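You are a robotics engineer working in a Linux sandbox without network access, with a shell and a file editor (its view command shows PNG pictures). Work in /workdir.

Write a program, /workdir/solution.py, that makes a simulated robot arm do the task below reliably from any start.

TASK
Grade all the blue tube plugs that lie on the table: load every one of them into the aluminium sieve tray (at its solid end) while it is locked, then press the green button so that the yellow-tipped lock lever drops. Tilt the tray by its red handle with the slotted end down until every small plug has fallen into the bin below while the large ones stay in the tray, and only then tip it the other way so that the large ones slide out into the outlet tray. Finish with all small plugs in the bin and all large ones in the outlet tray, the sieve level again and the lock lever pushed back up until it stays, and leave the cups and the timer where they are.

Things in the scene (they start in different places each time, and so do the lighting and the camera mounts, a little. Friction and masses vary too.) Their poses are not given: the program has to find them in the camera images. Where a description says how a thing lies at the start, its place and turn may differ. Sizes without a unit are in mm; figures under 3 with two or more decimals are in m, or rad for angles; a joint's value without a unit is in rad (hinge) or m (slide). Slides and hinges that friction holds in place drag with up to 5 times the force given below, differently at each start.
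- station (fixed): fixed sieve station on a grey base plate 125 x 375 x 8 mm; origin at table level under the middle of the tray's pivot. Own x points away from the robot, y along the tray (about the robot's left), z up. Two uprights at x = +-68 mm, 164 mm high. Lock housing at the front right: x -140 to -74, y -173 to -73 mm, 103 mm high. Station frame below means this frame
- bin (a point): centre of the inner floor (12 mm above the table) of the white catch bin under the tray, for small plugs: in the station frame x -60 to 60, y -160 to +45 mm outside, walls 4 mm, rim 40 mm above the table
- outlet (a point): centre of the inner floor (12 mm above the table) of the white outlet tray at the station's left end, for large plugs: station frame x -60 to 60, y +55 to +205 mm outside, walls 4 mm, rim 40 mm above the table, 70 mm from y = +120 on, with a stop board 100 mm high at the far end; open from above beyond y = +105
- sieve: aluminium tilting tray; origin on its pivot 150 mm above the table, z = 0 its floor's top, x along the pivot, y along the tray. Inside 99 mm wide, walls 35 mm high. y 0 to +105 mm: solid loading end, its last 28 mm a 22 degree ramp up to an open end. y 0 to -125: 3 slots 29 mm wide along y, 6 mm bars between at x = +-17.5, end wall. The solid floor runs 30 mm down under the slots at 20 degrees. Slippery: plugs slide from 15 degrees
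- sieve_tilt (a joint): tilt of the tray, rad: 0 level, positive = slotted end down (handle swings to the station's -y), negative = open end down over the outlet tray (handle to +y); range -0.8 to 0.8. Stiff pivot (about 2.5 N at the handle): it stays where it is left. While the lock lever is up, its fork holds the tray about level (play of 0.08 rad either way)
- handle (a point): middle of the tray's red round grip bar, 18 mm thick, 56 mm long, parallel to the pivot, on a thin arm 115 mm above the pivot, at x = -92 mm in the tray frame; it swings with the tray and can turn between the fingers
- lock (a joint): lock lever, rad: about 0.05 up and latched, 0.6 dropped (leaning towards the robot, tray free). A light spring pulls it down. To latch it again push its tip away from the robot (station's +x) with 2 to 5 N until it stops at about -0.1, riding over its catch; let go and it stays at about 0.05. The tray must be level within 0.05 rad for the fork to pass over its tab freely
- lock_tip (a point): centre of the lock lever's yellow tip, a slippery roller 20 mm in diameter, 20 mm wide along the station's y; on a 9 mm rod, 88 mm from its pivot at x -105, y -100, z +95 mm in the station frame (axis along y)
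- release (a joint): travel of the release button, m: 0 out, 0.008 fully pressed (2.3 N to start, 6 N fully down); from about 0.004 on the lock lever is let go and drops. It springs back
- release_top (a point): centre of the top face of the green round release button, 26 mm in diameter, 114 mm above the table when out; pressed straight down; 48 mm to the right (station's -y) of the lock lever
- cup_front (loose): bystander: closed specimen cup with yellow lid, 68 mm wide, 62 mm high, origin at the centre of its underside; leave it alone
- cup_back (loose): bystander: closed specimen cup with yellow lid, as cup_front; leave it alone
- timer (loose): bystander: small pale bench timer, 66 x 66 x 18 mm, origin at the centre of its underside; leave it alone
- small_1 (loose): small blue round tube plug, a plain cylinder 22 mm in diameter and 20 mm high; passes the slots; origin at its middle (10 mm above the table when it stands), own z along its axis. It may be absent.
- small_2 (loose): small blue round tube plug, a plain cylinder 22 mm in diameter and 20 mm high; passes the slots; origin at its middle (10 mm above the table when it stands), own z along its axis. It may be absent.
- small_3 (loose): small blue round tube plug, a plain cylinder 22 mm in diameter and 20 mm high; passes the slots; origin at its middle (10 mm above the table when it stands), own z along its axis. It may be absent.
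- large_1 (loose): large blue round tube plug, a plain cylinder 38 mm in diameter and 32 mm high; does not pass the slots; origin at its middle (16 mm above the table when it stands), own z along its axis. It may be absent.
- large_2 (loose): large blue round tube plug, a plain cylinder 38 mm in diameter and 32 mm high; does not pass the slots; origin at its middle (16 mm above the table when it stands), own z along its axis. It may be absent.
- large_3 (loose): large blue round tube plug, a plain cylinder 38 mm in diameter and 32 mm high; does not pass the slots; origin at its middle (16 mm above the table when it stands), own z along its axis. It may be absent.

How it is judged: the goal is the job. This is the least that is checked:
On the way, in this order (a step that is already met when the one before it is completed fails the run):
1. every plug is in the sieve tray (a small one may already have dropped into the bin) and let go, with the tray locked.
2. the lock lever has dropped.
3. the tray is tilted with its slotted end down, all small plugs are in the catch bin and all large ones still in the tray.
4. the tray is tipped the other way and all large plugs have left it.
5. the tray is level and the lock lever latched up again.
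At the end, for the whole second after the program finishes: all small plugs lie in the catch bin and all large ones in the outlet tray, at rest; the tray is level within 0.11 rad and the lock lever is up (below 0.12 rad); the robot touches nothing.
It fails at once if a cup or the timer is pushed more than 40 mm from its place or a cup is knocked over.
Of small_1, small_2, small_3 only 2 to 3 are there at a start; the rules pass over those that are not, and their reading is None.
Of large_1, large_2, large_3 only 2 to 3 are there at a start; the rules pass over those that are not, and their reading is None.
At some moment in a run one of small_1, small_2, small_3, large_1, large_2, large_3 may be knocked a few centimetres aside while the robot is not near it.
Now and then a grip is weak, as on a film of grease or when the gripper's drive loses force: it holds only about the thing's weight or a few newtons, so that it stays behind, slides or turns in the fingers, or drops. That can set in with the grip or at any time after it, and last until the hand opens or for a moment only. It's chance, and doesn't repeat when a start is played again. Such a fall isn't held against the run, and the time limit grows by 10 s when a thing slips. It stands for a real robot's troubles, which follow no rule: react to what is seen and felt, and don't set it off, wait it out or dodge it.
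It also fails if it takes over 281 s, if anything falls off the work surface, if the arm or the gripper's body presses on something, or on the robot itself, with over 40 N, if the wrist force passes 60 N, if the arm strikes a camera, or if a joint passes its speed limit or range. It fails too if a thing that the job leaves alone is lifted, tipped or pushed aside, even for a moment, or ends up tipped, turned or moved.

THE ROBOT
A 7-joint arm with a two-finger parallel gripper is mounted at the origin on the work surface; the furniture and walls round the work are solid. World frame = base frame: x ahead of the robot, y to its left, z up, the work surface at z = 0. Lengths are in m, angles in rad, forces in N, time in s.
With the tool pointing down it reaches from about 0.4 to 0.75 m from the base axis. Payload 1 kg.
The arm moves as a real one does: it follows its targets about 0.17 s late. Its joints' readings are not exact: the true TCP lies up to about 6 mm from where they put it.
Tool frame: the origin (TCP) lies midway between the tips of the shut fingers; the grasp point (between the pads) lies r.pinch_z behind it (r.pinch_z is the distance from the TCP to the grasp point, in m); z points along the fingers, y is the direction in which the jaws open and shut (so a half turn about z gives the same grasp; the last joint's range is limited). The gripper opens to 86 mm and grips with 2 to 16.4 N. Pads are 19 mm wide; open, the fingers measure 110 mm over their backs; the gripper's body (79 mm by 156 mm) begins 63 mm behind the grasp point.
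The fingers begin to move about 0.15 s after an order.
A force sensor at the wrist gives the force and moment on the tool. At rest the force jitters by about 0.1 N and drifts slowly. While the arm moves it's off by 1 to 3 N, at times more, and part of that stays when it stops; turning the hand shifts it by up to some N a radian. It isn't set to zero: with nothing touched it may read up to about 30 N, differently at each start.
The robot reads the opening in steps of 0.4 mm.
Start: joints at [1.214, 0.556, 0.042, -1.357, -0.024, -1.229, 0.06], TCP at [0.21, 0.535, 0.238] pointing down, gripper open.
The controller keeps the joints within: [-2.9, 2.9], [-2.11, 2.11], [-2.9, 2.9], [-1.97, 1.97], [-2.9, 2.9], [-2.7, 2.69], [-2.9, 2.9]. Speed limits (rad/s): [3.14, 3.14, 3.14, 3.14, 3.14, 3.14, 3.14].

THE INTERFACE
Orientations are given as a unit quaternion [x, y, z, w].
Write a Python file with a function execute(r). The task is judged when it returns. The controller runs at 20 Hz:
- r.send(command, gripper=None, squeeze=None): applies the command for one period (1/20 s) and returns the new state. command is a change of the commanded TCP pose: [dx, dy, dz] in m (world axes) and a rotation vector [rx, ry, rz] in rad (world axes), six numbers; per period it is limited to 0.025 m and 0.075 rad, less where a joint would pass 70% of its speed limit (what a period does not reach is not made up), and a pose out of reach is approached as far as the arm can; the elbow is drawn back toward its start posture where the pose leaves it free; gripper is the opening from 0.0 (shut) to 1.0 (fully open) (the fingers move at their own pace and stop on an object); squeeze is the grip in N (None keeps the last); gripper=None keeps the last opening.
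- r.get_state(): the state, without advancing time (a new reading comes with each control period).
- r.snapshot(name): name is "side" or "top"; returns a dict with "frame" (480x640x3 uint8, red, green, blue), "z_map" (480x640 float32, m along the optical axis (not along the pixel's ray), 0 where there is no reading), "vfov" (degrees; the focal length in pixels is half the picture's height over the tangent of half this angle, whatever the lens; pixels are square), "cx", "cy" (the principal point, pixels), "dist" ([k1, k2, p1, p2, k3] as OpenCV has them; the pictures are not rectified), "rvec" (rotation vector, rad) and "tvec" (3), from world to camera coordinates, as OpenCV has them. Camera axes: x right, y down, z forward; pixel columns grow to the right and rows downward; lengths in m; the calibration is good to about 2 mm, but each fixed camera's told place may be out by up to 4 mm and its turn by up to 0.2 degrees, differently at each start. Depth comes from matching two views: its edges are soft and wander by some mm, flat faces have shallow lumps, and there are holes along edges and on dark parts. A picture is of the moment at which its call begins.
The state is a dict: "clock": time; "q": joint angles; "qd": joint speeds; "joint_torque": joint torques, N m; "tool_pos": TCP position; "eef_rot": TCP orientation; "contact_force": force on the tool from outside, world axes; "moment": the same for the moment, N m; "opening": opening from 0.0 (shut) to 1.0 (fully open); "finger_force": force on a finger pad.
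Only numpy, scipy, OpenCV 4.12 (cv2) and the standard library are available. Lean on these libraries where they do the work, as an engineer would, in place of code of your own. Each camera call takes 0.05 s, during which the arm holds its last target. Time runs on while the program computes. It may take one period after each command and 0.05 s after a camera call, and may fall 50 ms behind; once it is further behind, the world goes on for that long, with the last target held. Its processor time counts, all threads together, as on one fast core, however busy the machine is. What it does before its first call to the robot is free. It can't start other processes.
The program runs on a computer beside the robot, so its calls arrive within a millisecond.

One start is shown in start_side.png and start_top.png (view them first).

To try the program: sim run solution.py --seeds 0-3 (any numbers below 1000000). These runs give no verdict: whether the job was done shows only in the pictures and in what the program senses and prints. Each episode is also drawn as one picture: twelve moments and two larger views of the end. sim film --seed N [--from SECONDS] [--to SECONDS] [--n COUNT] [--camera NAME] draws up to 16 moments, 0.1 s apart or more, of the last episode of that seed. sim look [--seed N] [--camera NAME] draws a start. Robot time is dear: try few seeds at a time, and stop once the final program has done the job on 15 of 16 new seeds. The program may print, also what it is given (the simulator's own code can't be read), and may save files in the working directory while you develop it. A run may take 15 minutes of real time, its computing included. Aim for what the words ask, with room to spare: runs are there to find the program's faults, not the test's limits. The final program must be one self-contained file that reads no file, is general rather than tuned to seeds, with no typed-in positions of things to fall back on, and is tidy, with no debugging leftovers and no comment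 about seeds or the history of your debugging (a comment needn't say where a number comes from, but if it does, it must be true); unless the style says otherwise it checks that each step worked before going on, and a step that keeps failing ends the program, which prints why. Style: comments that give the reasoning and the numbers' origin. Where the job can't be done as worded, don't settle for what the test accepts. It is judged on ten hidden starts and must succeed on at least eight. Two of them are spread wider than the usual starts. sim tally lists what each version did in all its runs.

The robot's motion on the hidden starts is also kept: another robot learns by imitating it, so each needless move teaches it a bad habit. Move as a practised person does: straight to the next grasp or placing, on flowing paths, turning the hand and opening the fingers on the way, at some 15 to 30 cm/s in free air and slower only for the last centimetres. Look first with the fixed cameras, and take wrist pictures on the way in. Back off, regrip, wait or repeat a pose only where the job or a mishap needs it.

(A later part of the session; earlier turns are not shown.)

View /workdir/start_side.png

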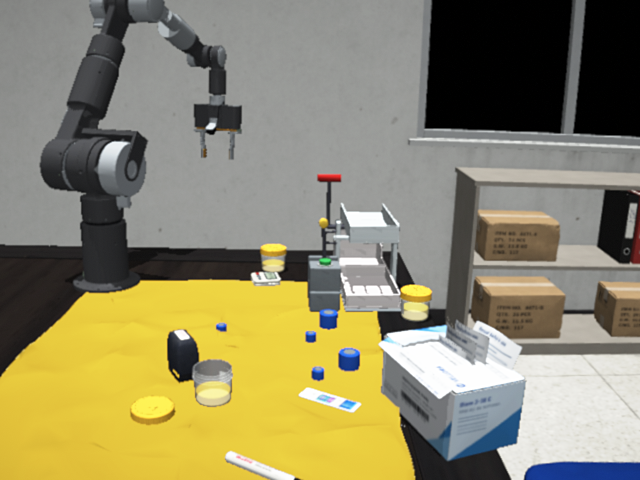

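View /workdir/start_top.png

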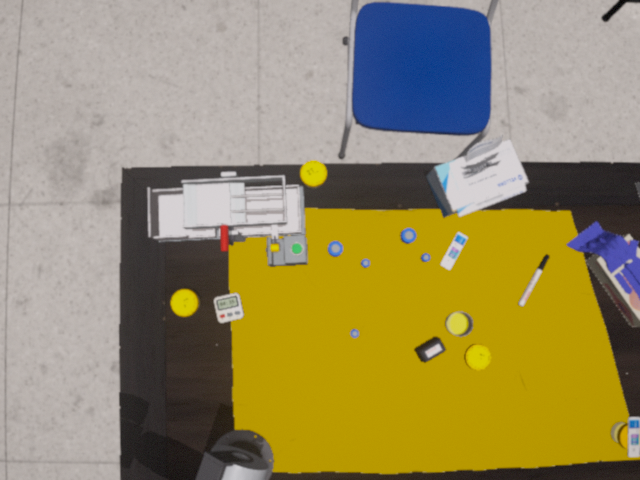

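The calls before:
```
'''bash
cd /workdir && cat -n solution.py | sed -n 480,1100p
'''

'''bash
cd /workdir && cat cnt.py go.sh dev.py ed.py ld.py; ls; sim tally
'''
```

```text
   480	
   481	        Seen from above the path is straight: level to a knee, sloping to a hover, then vertical.
   482	        """
   483	        routes = [(at_height(high + share * (grasp - high), high[2]), at_height(grasp, z))
   484	                  for share in np.linspace(0, 1, 9) for z in np.arange(70 * MM, CARRY_Z, 30 * MM)]
   485	        routes.sort(key=lambda r: np.linalg.norm(np.diff([high, *r, grasp], axis=0)[:, :3], axis=1).sum())
   486	        for knee, hover in routes:
   487	            if self.leg_clearance(knee, hover, shape) == self.LEVELS and self.leg_clearance(high, knee, shape) >= 3:
   488	                return knee, hover
   489	        return at_height(high, ABOVE_ALL), at_height(grasp, ABOVE_ALL)
   490	
   491	
   492	def hand_shape(opening, held_radius=0.0, held_depth=0.0):
   493	    """Points on the underside of the hand, and of a held plug, in the hand frame."""
   494	    fingers = [[x * MM, side * (opening / 2 + out * MM), z * MM] for side in (-1, 1)
   495	               for x in (-10, 0, 10) for out, z in ((0, 0), (8, 0), (12, 40))]
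   496	    body = [[x * BODY_HALF_THICK, y * BODY_HALF_LONG, BODY_BASE]
   497	            for x in (-1, 0, 1) for y in np.linspace(-1, 1, 11)]
   498	    bracket = [[-x * BRACKET_REACH, y * BRACKET_HALF_WIDE, BODY_BASE] for x in (0.7, 1) for y in (-1, 1)]
   499	    rim = [[held_radius * np.cos(a), held_radius * np.sin(a), -held_depth] for a in np.arange(8) * np.pi / 4]
   500	    return np.array(fingers + body + bracket + rim)
   501	
   502	
   503	# -------------------------------------------------------------------- arm
   504	
   505	class Arm:
   506	    """Moves a goal point along straight legs and commands its running mean.
   507	
   508	    The 0.4 s mean rounds corners and ramps speeds, so legs join without stops.
   509	    """
   510	
   511	    WEIGHTS = np.hanning(10)[1:-1] / np.hanning(10).sum()
   512	    LAG = 0.35      # from the goal point to the hand: half the mean's span and the arm's own 0.17 s
   513	    FLIP = Rotation.from_euler("x", np.pi)      # tool frame <-> upright hand frame
   514	
   515	    def __init__(self, robot):
   516	        self.robot = robot
   517	        self.state = robot.get_state()
   518	        self.idle_force = self.force()
   519	        self.error = np.zeros(3)        # true TCP minus its reading
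   520	        heading = self.turn().apply([1, 0, 0])
   521	        # The arm sags at power-up, so its command is the given start, not the reading.
   522	        self.command = make_pose(START_TCP, np.arctan2(heading[1], heading[0]))
   523	        self.goal = self.command.copy()
   524	        self.trail = deque([self.goal] * len(self.WEIGHTS), len(self.WEIGHTS))
   525	        self.gripper, self.squeeze = 1.0, 14.0
   526	
   527	    def tcp(self):
   528	        return self.state["tool_pos"] + self.error
   529	
   530	    def pose(self):
   531	        """The goal point, in the working frame."""
   532	        return self.goal + np.r_[self.error, 0, 0, 0]
   533	
   534	    def turn(self):
   535	        return Rotation.from_quat(self.state["eef_rot"]) * self.FLIP
   536	
   537	    def opening(self):
   538	        return self.state["opening"] * FULL_OPENING
   539	
   540	    def force(self):
   541	        return np.asarray(self.state["contact_force"])
   542	
   543	    def fingers(self, opening):
   544	        self.gripper = float(np.clip(opening / FULL_OPENING, 0, 1))
   545	
   546	    def tick(self):
   547	        self.trail.append(self.goal)
   548	        step = self.WEIGHTS @ np.array(self.trail) - self.command
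   549	        # Stay within the controller's 25 mm and 0.075 rad, as it forgets what it clips.
   550	        step /= max(np.linalg.norm(step[:3]) / (24 * MM), np.linalg.norm(step[3:]) / 0.07, 1.0)
   551	        command = self.command + step
   552	        spin = (attitude(command) * attitude(self.command).inv()).as_rotvec()
   553	        self.state = self.robot.send(np.r_[step[:3], spin], gripper=self.gripper, squeeze=self.squeeze)
   554	        self.command = command
   555	        if np.linalg.norm(self.force() - self.idle_force) > 42:     # the limit is 60 N
   556	            self.halt()
   557	            self.robot.send(np.r_[self.goal[:3] - command[:3], 0, 0, 0])
   558	            raise Failure("the hand has run into something")
   559	
   560	    def move(self, pose, speed, stop=None):
   561	        """Run one leg, without waiting for the arm; False if stop() cut it short."""
   562	        start, end = self.goal, pose - np.r_[self.error, 0, 0, 0]
   563	        time = max(np.linalg.norm((end - start)[:3]) / speed, np.linalg.norm((end - start)[3:]) / TURN)
   564	        for self.goal in np.linspace(start, end, max(round(time / PERIOD), 1) + 1)[1:]:
   565	            self.tick()
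   566	            if stop and stop():
   567	                return False
   568	        return True
   569	
   570	    def wait(self, time, stop=None):
   571	        for _ in range(round(time / PERIOD)):
   572	            self.tick()
   573	            if stop and stop():
   574	                return False
   575	        return True
   576	
   577	    def arrive(self, pose, speed, direction, limit):
   578	        """Move to the pose and come to rest; halts and returns False on a force along direction."""
   579	        touched, touching = self.pushed(direction, limit), self.pushed(direction, 2.0)
   580	        for _ in range(2):
   581	            if not (self.move(pose, speed, touched) and self.wait(self.LAG, touched)):
   582	                self.halt()
   583	                return False
   584	            if np.linalg.norm(self.state["tool_pos"] - self.command[:3]) < 8 * MM:
   585	                break
   586	            self.wait(0.3)
   587	            drift = np.r_[self.state["tool_pos"] - self.command[:3], 0, 0, 0]
   588	            if np.linalg.norm(drift) < 5 * MM or touching():
   589	                break
   590	            # The controller does not make up what it clips, so take up its real target.
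   591	            print("DBG drift", drift)
   592	            self.command = self.command + drift
   593	            self.halt()
   594	        return True
   595	
   596	    def halt(self):
   597	        """Give up the rest of the path and stay where the hand is now."""
   598	        self.goal = np.r_[self.state["tool_pos"], self.command[3:]]
   599	        self.trail.extend([self.goal] * len(self.WEIGHTS))
   600	
   601	    def pushed(self, direction, limit):
   602	        """A test for the force along direction rising by limit from its present reading."""
   603	        zero = self.force()
   604	        return lambda: (self.force() - zero) @ direction > limit
   605	
   606	    def close(self):
   607	        """Shut the fingers and return the width at which they come to rest."""
   608	        self.fingers(0.0)
   609	        self.wait(0.25)
   610	        for _ in range(20):
   611	            before = self.opening()
   612	            self.tick()
   613	            if abs(self.opening() - before) < 0.5 * MM:
   614	                break
   615	        return self.opening()
   616	
   617	
   618	# ------------------------------------------------------------------- task
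   619	
   620	class Zone:
   621	    """The plugs' patch or the station: side camera and arm err differently in each."""
   622	
   623	    def __init__(self, shift):
   624	        self.shift = shift
   625	        self.errors_x = []
   626	
   627	
   628	class Grader:
   629	    def __init__(self, robot):
   630	        self.robot = robot
   631	        self.arm = Arm(robot)
   632	        top = self.top()
   633	        self.station = station = Station(top)
   634	        self.plugs, self.printed_blue = self.first_look(top)
   635	        self.total = {kind: sum(plug.kind == kind for plug in self.plugs) for kind in PLACES}
   636	        print(f"found {self.total[SMALL]} small and {self.total[LARGE]} large plugs")
   637	        if not all(2 <= n <= 3 for n in self.total.values()):
   638	            raise Failure("there should be two or three plugs of each size")
   639	
   640	        side = View(robot.snapshot("side"))
   641	        # From the side the button is a short cylinder with its middle 5 mm below the top.
   642	        self.at_station = Zone(side_shift(side, [(side.red(), station.world(station.handle_local(0.0))),
   643	                                                 (side.green(), station.world(BUTTON - 5 * MM * UP))]))
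   644	        blue = side.blue()
   645	        self.at_table = Zone(side_shift(side, [(blue, plug.pos) for plug in self.plugs]))
   646	        self.errors_y = []
   647	
   648	        self.heights = HeightMap(top, station, self.plugs)
   649	        self.placed = {SMALL: 0, LARGE: 0}
   650	        self.last_set = None        # where the arm believes it left the last plug
   651	        self.tilt = 0.0
   652	        self.aims = deque(maxlen=round(Arm.LAG / PERIOD))      # tilts aimed at, the oldest now due
   653	        self.lead = 0.0
   654	
   655	    # ---- looking
   656	
   657	    def top(self):
   658	        return View(self.robot.snapshot("top"))
   659	
   660	    def side(self, zone):
   661	        return View(self.robot.snapshot("side"), zone.shift)
   662	
   663	    def lever(self):
   664	        return lever_angle(self.side(self.at_station), self.station)
   665	
   666	    def on_table(self, top, plug):
   667	        """False for plugs seen within the outline of the tray, the bin or the outlet."""
   668	        pixel = top.project(plug.pos)[0]
   669	        x, y, _ = self.station.local(top.on_plane(pixel, PIVOT_Z + SMALL.height))
   670	        in_tray = abs(x) < 52 * MM and -128 * MM < y < 105 * MM
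   671	        x, y, _ = self.station.local(plug.pos)
   672	        in_bins = abs(x) < 60 * MM and -160 * MM < y < 205 * MM
   673	        return not (in_tray or in_bins) and 0.25 < np.hypot(*plug.pos[:2]) < 0.85
   674	
   675	    def first_look(self, top):
   676	        """The plugs, and a mask of all other blue, which is ignored from then on.
   677	
   678	        Blue print is told from a plug by its white surround or its hue (plugs
   679	        measure 108 to 115, the printed cyan 101 to 105).
   680	        """
   681	        blue, hue = top.blue(), top.hsv()[0]
   682	        white = top.rgb.min(axis=2) > 110
   683	        plugs, other = [], blue.copy()
   684	        for plug, hull in find_plugs(top, blue):
   685	            inside = cv2.fillConvexPoly(np.zeros_like(blue), hull, 1)
   686	            surround = cv2.dilate(inside, np.ones((9, 9))) > cv2.dilate(inside, np.ones((5, 5)))
   687	            if self.on_table(top, plug) and np.median(hue[inside & blue > 0]) > 106 and white[surround].mean() < 0.3:
   688	                plugs.append(plug)
   689	                other[inside > 0] = 0
   690	        return plugs, cv2.dilate(other, np.ones((3, 3)))
   691	
   692	    def look_at_table(self):
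   693	        """Update the plugs on the table; those behind the arm keep their last place."""
   694	        top = self.top()
   695	        mask = top.blue() & (1 - self.printed_blue)
   696	        hidden = [plug for plug in self.plugs if top.hides(plug.pos, plug.kind.diameter / 2)]
   697	        self.plugs = hidden + [plug for plug, _ in find_plugs(top, mask) if self.on_table(top, plug)
   698	                               and all(np.linalg.norm(plug.pos - old.pos) > 20 * MM for old in hidden)]
   699	        return top
   700	
   701	    def watch_table(self):
   702	        """After a mishap, look until no plug is rolling (for at most 6 s)."""
   703	        self.look_at_table()
   704	        for _ in range(15):
   705	            before = self.plugs
   706	            self.arm.wait(0.35)
   707	            self.look_at_table()
   708	            if len(before) == len(self.plugs) and all(
   709	                    min(np.linalg.norm(plug.pos - old.pos) for old in before) < 1.5 * MM for plug in self.plugs):
   710	                return
   711	
   712	    def look_at_tray(self):
   713	        """With the arm at the table, see what is in the tray and where the last plug stands."""
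   714	        top = self.top()
   715	        if self.last_set is not None:
   716	            # The jaws centred it on the true TCP, so it shows the arm's error along y.
   717	            for plug, _ in find_plugs(top, top.blue(), PIVOT_Z):
   718	                miss = plug.pos - self.last_set
   719	                if np.linalg.norm(miss[:2]) < 15 * MM:
   720	                    self.errors_y.append(miss @ self.station.rot[:, 1])
   721	                    print("DBG set miss", (miss * 1e3).round(1), (self.station.local(plug.pos) * 1e3).round(1))
   722	            self.last_set = None
   723	        return TrayView(top, self.station, self.tilt)
   724	
   725	    def enter(self, zone):
   726	        """Use the arm's error as known so far for this zone."""
   727	        errors_x = zone.errors_x or self.at_table.errors_x or [0.0]
   728	        self.arm.error = np.array([np.median(errors_x), np.median(self.errors_y or [0.0]), 0.0])
   729	
   730	    def look_at_hand(self, zone):
   731	        side = self.side(zone)
   732	        error = hand_error_x(side, self.arm.state["tool_pos"], self.arm.turn())
   733	        if error is not None:
   734	            zone.errors_x.append(error)
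   735	        self.enter(zone)
   736	        print("DBG err", zone is self.at_table and "table" or "tray", error and round(error * 1e3, 1), (self.arm.error * 1e3).round(1))
   737	        return side
   738	
   739	    # ---- loading
   740	
   741	    def grasp_for(self, plug):
   742	        """Score and job for the best grasp on this plug, or None if there is no room."""
   743	        kind = plug.kind
   744	        place = PLACES[kind][min(self.placed[kind], 2)]
   745	        self.heights.set_plugs([other for other in self.plugs if other is not plug])
   746	        # Round plugs can be gripped at any yaw: take the clearest grasp that needs
   747	        # least turning.  Extra lean and narrow jaws are for tight corners.
   748	        yaws = np.radians(np.arange(-135, 91, 15))
   749	        options = [(yaw, extra) for extra in (0, 0.2, -0.2, 0.45, -0.45) for yaw in yaws
   750	                   if place.lean + extra < 0.65]
   751	        pos = np.r_[plug.pos[:2], LYING_GRIP_Z if plug.lying else kind.grip_z]
   752	        grasps = np.array([make_pose(pos, self.station.yaw + yaw, place.lean + extra) for yaw, extra in options])
   753	        effort = np.array([0.5 * abs(yaw) + 0.3 * abs(yaw - place.yaw) + 6 * abs(extra) for yaw, extra in options])
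   754	        width = np.hypot(kind.diameter, kind.height) if plug.lying else kind.diameter
   755	        best = None
   756	        # The last resort keeps the fingertips above the station's base plate.
   757	        for spare, z, penalty in ((28 * MM, pos[2], 0), (16 * MM, pos[2], 1.8), (12 * MM, max(pos[2], 13 * MM), 6)):
< truncated lines 279-347 >
....free_place(job.place, kind)
   827	        over = station.pose([place.x, place.y, CARRY_Z], place.yaw, place.lean)
   828	        shape = hand_shape(width, kind.diameter / 2, job.grasp[2])
   829	        gate = self.gate(over, job.grasp, shape)
   830	        knee, hover = self.heights.route(gate, job.grasp, shape)
   831	        if not arm.move(hover, NEAR, lost):
   832	            return False
   833	        self.enter(self.at_station)
   834	        if not (all(arm.move(pose, FAST, lost) for pose in (knee, gate, over)) and arm.wait(0.1, lost)):
   835	            return False
   836	
   837	        # The plug may sit off centre or have slid: aim its base, not the TCP.
   838	        side = self.look_at_hand(self.at_station)
   839	        hang = -job.grasp[2] * UP
   840	        base = held_plug_base(side, arm.tcp() + hang, kind)
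   841	        if base is not None:
   842	            hang = base - arm.tcp()
   843	        print("DBG hang", base is not None, (hang * 1e3).round(1), place is job.place)
   844	        # The floor rises at 22 degrees from y = 77 mm (given).
   845	        floor = max(place.y + kind.diameter / 2 - 77 * MM, 0) * np.tan(np.radians(22))
   846	        down = np.r_[station.world([place.x, place.y, PIVOT_Z + floor + place.drop]) - hang, over[3:]]
   847	        arm.move(at_height(down, down[2] + 25 * MM), NEAR)
   848	        seated = arm.arrive(down, SLOW, UP, 5.0)
   849	        if not seated:
   850	            print("DBG touched", station.local(arm.tcp()))
   851	        held = not lost()
   852	        if held:
   853	            arm.fingers(arm.opening() + 7 * MM)
   854	            arm.wait(0.25)
   855	            self.placed[kind] += 1
   856	            if seated and place.yaw == 0 and not job.plug.lying:
   857	                self.last_set = arm.state["tool_pos"] + hang
   858	        arm.move(over, NEAR)
   859	        return held
   860	
   861	    def gate(self, over, grasp, shape):
   862	        """Where the path between tray and plug crosses the slotted end, clear of the handle.
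   863	
   864	        From there the arm hides none of the plugs' patch from the top camera.
   865	        """
   866	        start, end = self.station.local([over[:3], grasp[:3]])
   867	        share = np.clip((start[1] + 110 * MM) / np.linalg.norm((end - start)[:2]), 0, 1)
   868	        turn = (over + share * (grasp - over))[3:]
   869	        straight = start[0] + share * (end[0] - start[0])
   870	        for x in np.linspace(straight, max(straight, 30 * MM), 8):
   871	            gate = np.r_[self.station.world([x, -100 * MM, CARRY_Z]), turn]
   872	            if self.heights.leg_clearance(over, gate, shape) == HeightMap.LEVELS:
   873	                return gate
   874	        return self.station.pose([0, -100 * MM, CARRY_Z])
   875	
   876	    def leave_tray(self):
   877	        """Head for the next plug, or for the button, and look at the table on the way."""
   878	        arm, job = self.arm, self.plan()
   879	        arm.fingers(job.opening if job else 0.0)
   880	        target = job.grasp if job else self.button_pose(0.0)
   881	        arm.move(self.gate(arm.pose(), target, hand_shape(job.opening if job else arm.opening())), FAST)
   882	        self.look_at_table()        # as late as possible: a plug may have been knocked aside
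   883	
   884	    def stand_back(self):
   885	        """After a mishap, go above the tray's slotted end and see where the plugs come to rest."""
   886	        arm = self.arm
   887	        post = self.station.pose([0, -80 * MM, CARRY_Z])
   888	        if self.heights.leg_clearance(arm.pose(), post, hand_shape(arm.opening())) < 3:
   889	            knee, hover = self.heights.route(post, arm.pose(), hand_shape(arm.opening()))
   890	            arm.move(at_height(hover, max(hover[2], arm.pose()[2])), NEAR)
   891	            arm.move(knee, FAST)
   892	        arm.move(post, FAST)
   893	        self.watch_table()
   894	
   895	    def come_in(self):
   896	        """From the start, swing past the handle on the robot's side."""
   897	        arm, job = self.arm, self.plan()
   898	        arm.fingers(job.opening)
   899	        start, turn = arm.goal[3:], job.grasp[3:] - arm.goal[3:]
   900	        arm.move(np.r_[self.station.world([-175 * MM, 120 * MM, 0.25]), start + 0.5 * turn], FAST)
   901	        arm.move(np.r_[self.station.world([-165 * MM, -110 * MM, 0.25]), start + 0.8 * turn], FAST)
   902	        self.look_at_hand(self.at_table)
   903	        self.look_at_table()
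   904	
   905	    def fetch(self, job):
   906	        """Bring one plug into the tray; False if it has to be looked for again."""
   907	        self.approach(job)
   908	        self.plugs = [plug for plug in self.plugs if plug is not job.plug]
   909	        for _ in range(3):
   910	            width = self.grip(job)
   911	            if width is None:
   912	                return False
   913	            if self.carry(job, width):
   914	                return True
   915	            print(f"the {job.plug.kind.name} plug has slipped from the fingers", "DBG", self.arm.state["clock"], self.station.local(self.arm.tcp()).round(3))
   916	            if self.arm.tcp()[2] > 100 * MM or (job := self.retake(job)) is None:
   917	                return False
   918	        return False
   919	
   920	    def load(self):
   921	        """Carry plugs to the tray until none is left on the table."""
   922	        mishaps = 0
   923	        while (job := self.plan()) is not None:
   924	            if self.fetch(job):
   925	                self.leave_tray()
   926	                continue
   927	            mishaps += 1
   928	            if mishaps > 8:
   929	                raise Failure("cannot get the plugs into the tray")
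   930	            self.stand_back()
   931	
   932	    # ---- lock
   933	
   934	    def button_pose(self, height):
   935	        """Shut fingers with their lowest edge this far above the button.
   936	
   937	        The hand rolls to the right so that its body stays above the lever's tip.
   938	        """
   939	        return self.station.pose(BUTTON + np.array([0, 5 * MM, 3 * MM + height]), roll=0.47)
   940	
   941	    def reach_button(self):
   942	        arm = self.arm
   943	        arm.fingers(0.0)
   944	        self.enter(self.at_station)
   945	        arm.move(self.button_pose(80 * MM), FAST)
   946	        arm.move(self.button_pose(12 * MM), NEAR)
   947	        arm.wait(0.2)
   948	
   949	    def all_loaded(self):
   950	        """From over the button the whole tray is in view, and what the arm hid of the table before."""
   951	        top = self.look_at_table()
   952	        self.tilt = np.nan_to_num(tray_tilt(top, self.station))
   953	        large, _ = TrayView(top, self.station, self.tilt).count(self.total[LARGE], 0.8)
   954	        print("DBG loaded", large, _, self.tilt)
   955	        return large == self.total[LARGE] and not self.plugs
   956	
   957	    def unlock(self):
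   958	        arm = self.arm
   959	        for force in (5.5, 9.0, 12.0):      # it trips at about 4 N; the sensor can be 3 N off
   960	            arm.arrive(self.button_pose(-14 * MM), 0.035, UP, force)
   961	            print("DBG press", arm.state["clock"], (self.station.local(arm.tcp()) - BUTTON).round(4))
   962	            arm.wait(0.15)
   963	            arm.move(self.button_pose(60 * MM), NEAR)
   964	            arm.fingers(50 * MM)
   965	            arm.move(self.station.pose([HANDLE_X, -70 * MM, 0.295], lean=HANDLE_LEAN / 2, roll=0.1), FAST)
   966	            if self.lever() > 0.4:
   967	                return
   968	            print("the lever has not dropped")
   969	            self.reach_button()
   970	        raise Failure("the button does not release the lever")
   971	
   972	    def lever_pose(self, angle, back=0.0):
   973	        """Shut fingers with their side on the lever's tip, or that far short of it.
   974	
   975	        Tip and finger are each 10 mm to the contact; the fingers end 10 mm below it.
   976	        The roll keeps the body off the handle and the elbow off its limit.
   977	        """
   978	        return self.station.pose(Station.lever_local(angle) - [20 * MM + back, -3 * MM, 10 * MM], lean=0.1, roll=0.3)
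   979	
   980	    def reach_lever(self):
   981	        """From beside the handle, go round behind the dropped tip."""
   982	        arm = self.arm
   983	        arm.fingers(0.0)
   984	        arm.move(self.lever_pose(0.6, 18 * MM) + np.r_[self.station.rot @ [0, 20 * MM, 30 * MM], 0, 0, 0], FAST)
   985	        arm.move(self.lever_pose(0.6, 15 * MM), NEAR)
   986	        arm.wait(0.15)
   987	
   988	    def latch(self, beyond):
   989	        """Push the lever to its stop.  The arm yields about 1 mm per N, so aiming beyond sets the force."""
   990	        arm, back = self.arm, -self.station.rot[:, 0]
   991	        blocked = arm.pushed(back, 10.0)
   992	        if (arm.move(self.lever_pose(0.35), SLOW, blocked) and arm.move(self.lever_pose(0.1), SLOW, blocked)
   993	                and arm.move(self.lever_pose(-0.1, -beyond), 0.05, blocked) and arm.wait(0.45, blocked)):
   994	            pass
   995	        else:
   996	            arm.halt()
   997	            print("DBG blocked")
   998	        print("DBG latch", arm.state["clock"], self.station.local(arm.tcp()).round(4), self.lever())
   999	        arm.move(self.lever_pose(0.05, 40 * MM) + np.r_[15 * MM * UP, 0, 0, 0], NEAR)
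  1000	        arm.wait(0.5)
  1001	        angle = self.lever()
  1002	        print("DBG lever", angle)
  1003	        return angle < 0.11
  1004	
  1005	    # ---- tilting
  1006	
  1007	    def handle_pose(self, tilt, clear=0.0):
  1008	        """The hand turns with the tray, so that the fingertips miss the handle's arm."""
  1009	        local = Station.tray_local([HANDLE_X, 0, HANDLE_ARM - GRIP_DEPTH + clear], tilt)
  1010	        turn = Rotation.from_euler("zyx", [0, HANDLE_LEAN, tilt])
  1011	        axis = turn.apply(UP)
  1012	        swing = np.cross(UP, axis) / np.hypot(*axis[:2]) * np.arccos(axis[2])
  1013	        yaw = (Rotation.from_rotvec(swing).inv() * turn).as_rotvec()[2]
  1014	        # Leaning moves the pads back along the bar; shift them to its middle again.
  1015	        local[0] -= GRIP_DEPTH * np.tan(HANDLE_LEAN)
  1016	        return np.r_[self.station.world(local), self.station.yaw + yaw, (self.station.rot @ swing)[:2]]
  1017	
  1018	    def felt_tilt(self):
  1019	        """The tilt as told by where the fingers hold the bar."""
  1020	        _, y, z = self.station.local(self.arm.tcp() + self.arm.turn().apply(GRIP_DEPTH * UP))
  1021	        return np.arctan2(-y, z - PIVOT_Z)
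  1022	
  1023	    def grip_handle(self):
  1024	        arm = self.arm
  1025	        arm.fingers(50 * MM)
  1026	        arm.move(self.handle_pose(self.tilt, 48 * MM), FAST)
  1027	        arm.move(self.handle_pose(self.tilt, 20 * MM), NEAR)
  1028	        if not arm.arrive(self.handle_pose(self.tilt), SLOW, UP, 10.0):
  1029	            return False
  1030	        if abs(arm.close() - HANDLE_THICK) > 4 * MM:
  1031	            return False
  1032	        # The stiff pivot has drawn the hand onto the bar, whose place is known.
  1033	        print("DBG handle", arm.state["clock"], self.felt_tilt() - self.tilt)
  1034	        arm.error = arm.error + self.station.rot[:, 1] * (self.felt_tilt() - self.tilt) * HANDLE_ARM * np.cos(self.tilt)
  1035	        self.stop_pushing()
  1036	        return True
  1037	
  1038	    def stop_pushing(self):
  1039	        self.tilt = self.felt_tilt()
  1040	        self.aims.extend([self.tilt] * self.aims.maxlen)
  1041	        self.lead = 0.0
  1042	        self.arm.move(self.handle_pose(self.tilt), FAST)
  1043	
  1044	    def swing(self, target, rate, gentle, passing):
  1045	        """Turn the held tray to the target, or just until it passes a tilt; False if it does not follow.
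  1046	
  1047	        The pivot drags with up to 12 N and the arm yields about 1 mm per N, so the
  1048	        hand must be aimed ahead of the tray.  That lead is measured on the way.
  1049	        """
  1050	        arm, aim = self.arm, self.aims[-1]
  1051	        way = np.sign(target - self.tilt)
  1052	        short = target - way * 0.008        # the tray runs on a little as the arm unbends
  1053	        for _ in range(round((abs(target - aim) / rate + 4.0) / PERIOD)):
  1054	            if arm.opening() < HANDLE_THICK / 2:
  1055	                return False
  1056	            # A weak grip is prised open, which leaves the bar behind the hand.
  1057	            tilt = self.felt_tilt() - way * max(arm.opening() - HANDLE_THICK, 0) / 2 / HANDLE_ARM
  1058	            if passing is not None and way * (tilt - passing) > 0:
  1059	                self.tilt = tilt
  1060	                return True
  1061	            self.lead += 0.3 * (self.aims[0] - tilt - self.lead)
  1062	            if way * (short - tilt) < 0.01 or abs(self.lead) > 0.28:
  1063	                break
  1064	            # Go gently while the plugs start to slide, so that none is thrown out.
  1065	            step = PERIOD * (0.15 if gentle and 0.2 < aim - self.lead < 0.38 else rate)
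  1066	            aim += np.clip(0.22 * (short + self.lead - aim), -step, step)
  1067	            self.aims.append(aim)
  1068	            arm.move(self.handle_pose(aim), FAST)
  1069	        print("DBG swing", round(arm.state["clock"], 2), target, round(tilt, 3), round(self.lead, 3))
  1070	        self.stop_pushing()
  1071	        return abs(target - tilt) < 0.1
  1072	
  1073	    def let_go(self):
  1074	        """Open the fingers and slide them off the bar's near end."""
  1075	        arm = self.arm
  1076	        arm.fingers(50 * MM)
  1077	        arm.wait(0.25)
  1078	        local = Station.tray_local([HANDLE_X - 60 * MM, 0, HANDLE_ARM - GRIP_DEPTH], self.tilt)
  1079	        arm.move(self.station.pose(local, roll=self.tilt), NEAR)
  1080	
  1081	    def regrip(self):
  1082	        """Step back from the handle, see where it is and grip it again."""
  1083	        arm = self.arm
  1084	        for _ in range(3):
  1085	            arm.fingers(FULL_OPENING)
  1086	            arm.move(at_height(arm.pose(), 0.3), NEAR)
  1087	            arm.move(self.station.pose([-170 * MM, -130 * MM, 0.3]), FAST)
  1088	            arm.wait(arm.LAG)
  1089	            self.tilt = tray_tilt(self.top(), self.station)
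  1090	            if np.isnan(self.tilt):
  1091	                raise Failure("cannot see the handle")
  1092	            self.enter(self.at_station)
  1093	            arm.move(at_height(self.handle_pose(self.tilt, 48 * MM), 0.3), FAST)
  1094	            if self.grip_handle():
  1095	                return
  1096	        raise Failure("cannot grip the handle")
  1097	
  1098	    def take_handle(self):
  1099	        if not self.grip_handle():
  1100	            print("missed the handle")
```

```text
import sys,glob,io,contextlib,time,cv2,numpy as np,solution as S,ld
ims=[];bad=0;N=0;pos=0;npos=0;rng=np.random.default_rng(0)
for f in sorted(glob.glob('data/l_*.pkl')):
    h=f[7:13];log,pics=ld.load(h);top=S.View(pics[0][2]);st=S.Station(top)
    nl=sum(p.kind is S.LARGE and np.linalg.norm(p.pos[:2])<.75 and abs(p.pos[1])<.53 and p.pos[0]<.62 for p,_ in S.find_plugs(top,top.blue()))
    for n,s,d,fn in pics:
        if fn not in('only_left','empty_tray') or n!='top':continue
        turn=S.Rotation.from_quat(s['eef_rot'])*S.Arm.FLIP;_,y,z=st.local(s['tool_pos']+turn.apply([0,0,.014]));t=np.arctan2(-y,z-.15)-.03
        if t<0:continue
        T=S.TrayView(S.View(d),st,t)
        with contextlib.redirect_stdout(io.StringIO()):
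            t0=time.time();c=T.count(nl,.5);dt=time.time()-t0
            im=cv2.resize((T.blue[:,:80]*255).astype('u1'),None,fx=2.5,fy=2.5);cv2.putText(im,f'{h} {nl} {c[0]} {c[1]}',(2,12),0,.45,160,1);ims.append(im)
            b0=T.blue.copy();h0=T.height.copy();room=T.room()
            ok=np.argwhere((room>.008)&(room<.014)&(np.abs(T.grid[...,0])<.038)&(T.grid[...,1]>-.113)&~S.ndimage.binary_fill_holes(b0>.5))
            for k in ok[rng.choice(len(ok),8)]:
                dd=T.distance(T.grid[tuple(k)]);T.blue=np.maximum(b0,(dd<.0115)&(dd>.005)).astype(float);T.height=np.where(dd<.011,.12,h0);npos+=1;pos+=T.count(nl,.5)[1]>0
        N+=1;bad+=c[1]>0
print(N,'false',bad,'synthetic hit',pos,npos,dt)
while len(ims)%9: ims.append(ims[0]*0)
cv2.imwrite('pics/z.png',np.vstack([np.hstack(ims[i:i+9]) for i in range(0,len(ims),9)]))
#!/bin/bash
sim run dev.py --seeds $1 > last.txt 2>&1
grep -vE "DBG (err|hang True|set miss|ring|blob|grip|press|swing|handle|latch|counts [23] 0|counts 0 0|lever 0.0)|drawn" last.txt
python3 ends.py $(grep -oP '^\s+log \K\w+' last.txt)
import sys,pickle,hashlib,traceback,numpy as np
sys.path.insert(0,'/workdir')
import solution
class W:
    def __init__(s,r): s.r=r;s.log=[];s.pics=[];s.pinch_z=r.pinch_z;s.last=None;s.dbg=[]
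    def get_state(s): s.last=s.r.get_state();return s.last
    def send(s,c,gripper=None,squeeze=None):
        s.last=s.r.send(c,gripper=gripper,squeeze=squeeze);s.log.append((np.array(c),gripper,s.last));return s.last
    def snapshot(s,n):
        st=s.r.get_state();d=s.r.snapshot(n);s.pics.append((n,st,d,sys._getframe(2).f_code.co_name));return d
def execute(r):
    w=W(r)
    try: solution.execute(w)
    except Exception: traceback.print_exc(file=sys.stdout)
    finally:
        h=hashlib.md5(np.asarray(w.pics[0][2]['tvec']).tobytes()).hexdigest()[:6]
        for n,st,d,f in w.pics: d['z_map']=(d['z_map']*1e4).astype('u2') if n=='top' else None
        pickle.dump(w.dbg,open(f'/workdir/data/d_{h}.pkl','wb'))
        pickle.dump(w.log,open(f'/workdir/data/l_{h}.pkl','wb'))
        for k in range(0,len(w.pics),15): pickle.dump((w.pics[k:k+15],k+15<len(w.pics)),open(f'/workdir/data/p_{h}_{k}.pkl','wb'))
        pass;print('log',h)
s=open('/workdir/solution.py').read()
def rep(a,b):
    global s
    assert s.count(a)==1,(s.count(a),a)
    s=s.replace(a,b)
def between(a,b,new):
    global s
    assert s.count(a)==1,a
    i=s.index(a);j=s.index(b,i) if b else len(s)
    s=s[:i]+new+s[j:]
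def save(): open('/workdir/solution.py','w').write(s)
import pickle
def load(h):
    log=pickle.load(open(f'/workdir/data/l_{h}.pkl','rb'));pics=[];more=True
    while more:
        p,more=pickle.load(open(f'/workdir/data/p_{h}_{len(pics)}.pkl','rb'));pics+=p
    for n,s,d,f in pics:
        if n=='top': d['z_map']=d['z_map'].astype('f4')/1e4
    return log,pics
cnt.py
data
dev.py
ed.py
ends.py
geo.py
go.sh
grab.py
kin.py
last.txt
ld.py
off.py
off2.py
pics
probe.py
sheet.py
sides.py
solution.py
start_side.png
start_top.png
tr.py
v.py
v1.py
v10.py
v2.py
v3.py
v4.py
v5.py
v6.py
v7.py
v8.py
v9.py
zf.sh
version 1, grab.py: 8 runs, on seeds 0-7; peak wrist force 2 N, highest fall 0 mm, largest shift of a thing to be left alone 0 mm
version 2, probe.py: 1 runs, on seeds 0; peak wrist force 2 N, highest fall 0 mm, largest shift of a thing to be left alone 0 mm
version 3, dev.py: 3 runs, on seeds 0-1; peak wrist force 62 N, highest fall 80 mm, largest shift of a thing to be left alone 2 mm
version 4, dev.py: 22 runs, on seeds 0-17; peak wrist force 27 N, highest fall 100 mm, largest shift of a thing to be left alone 2 mm
The program as it stands hasn't run.
```

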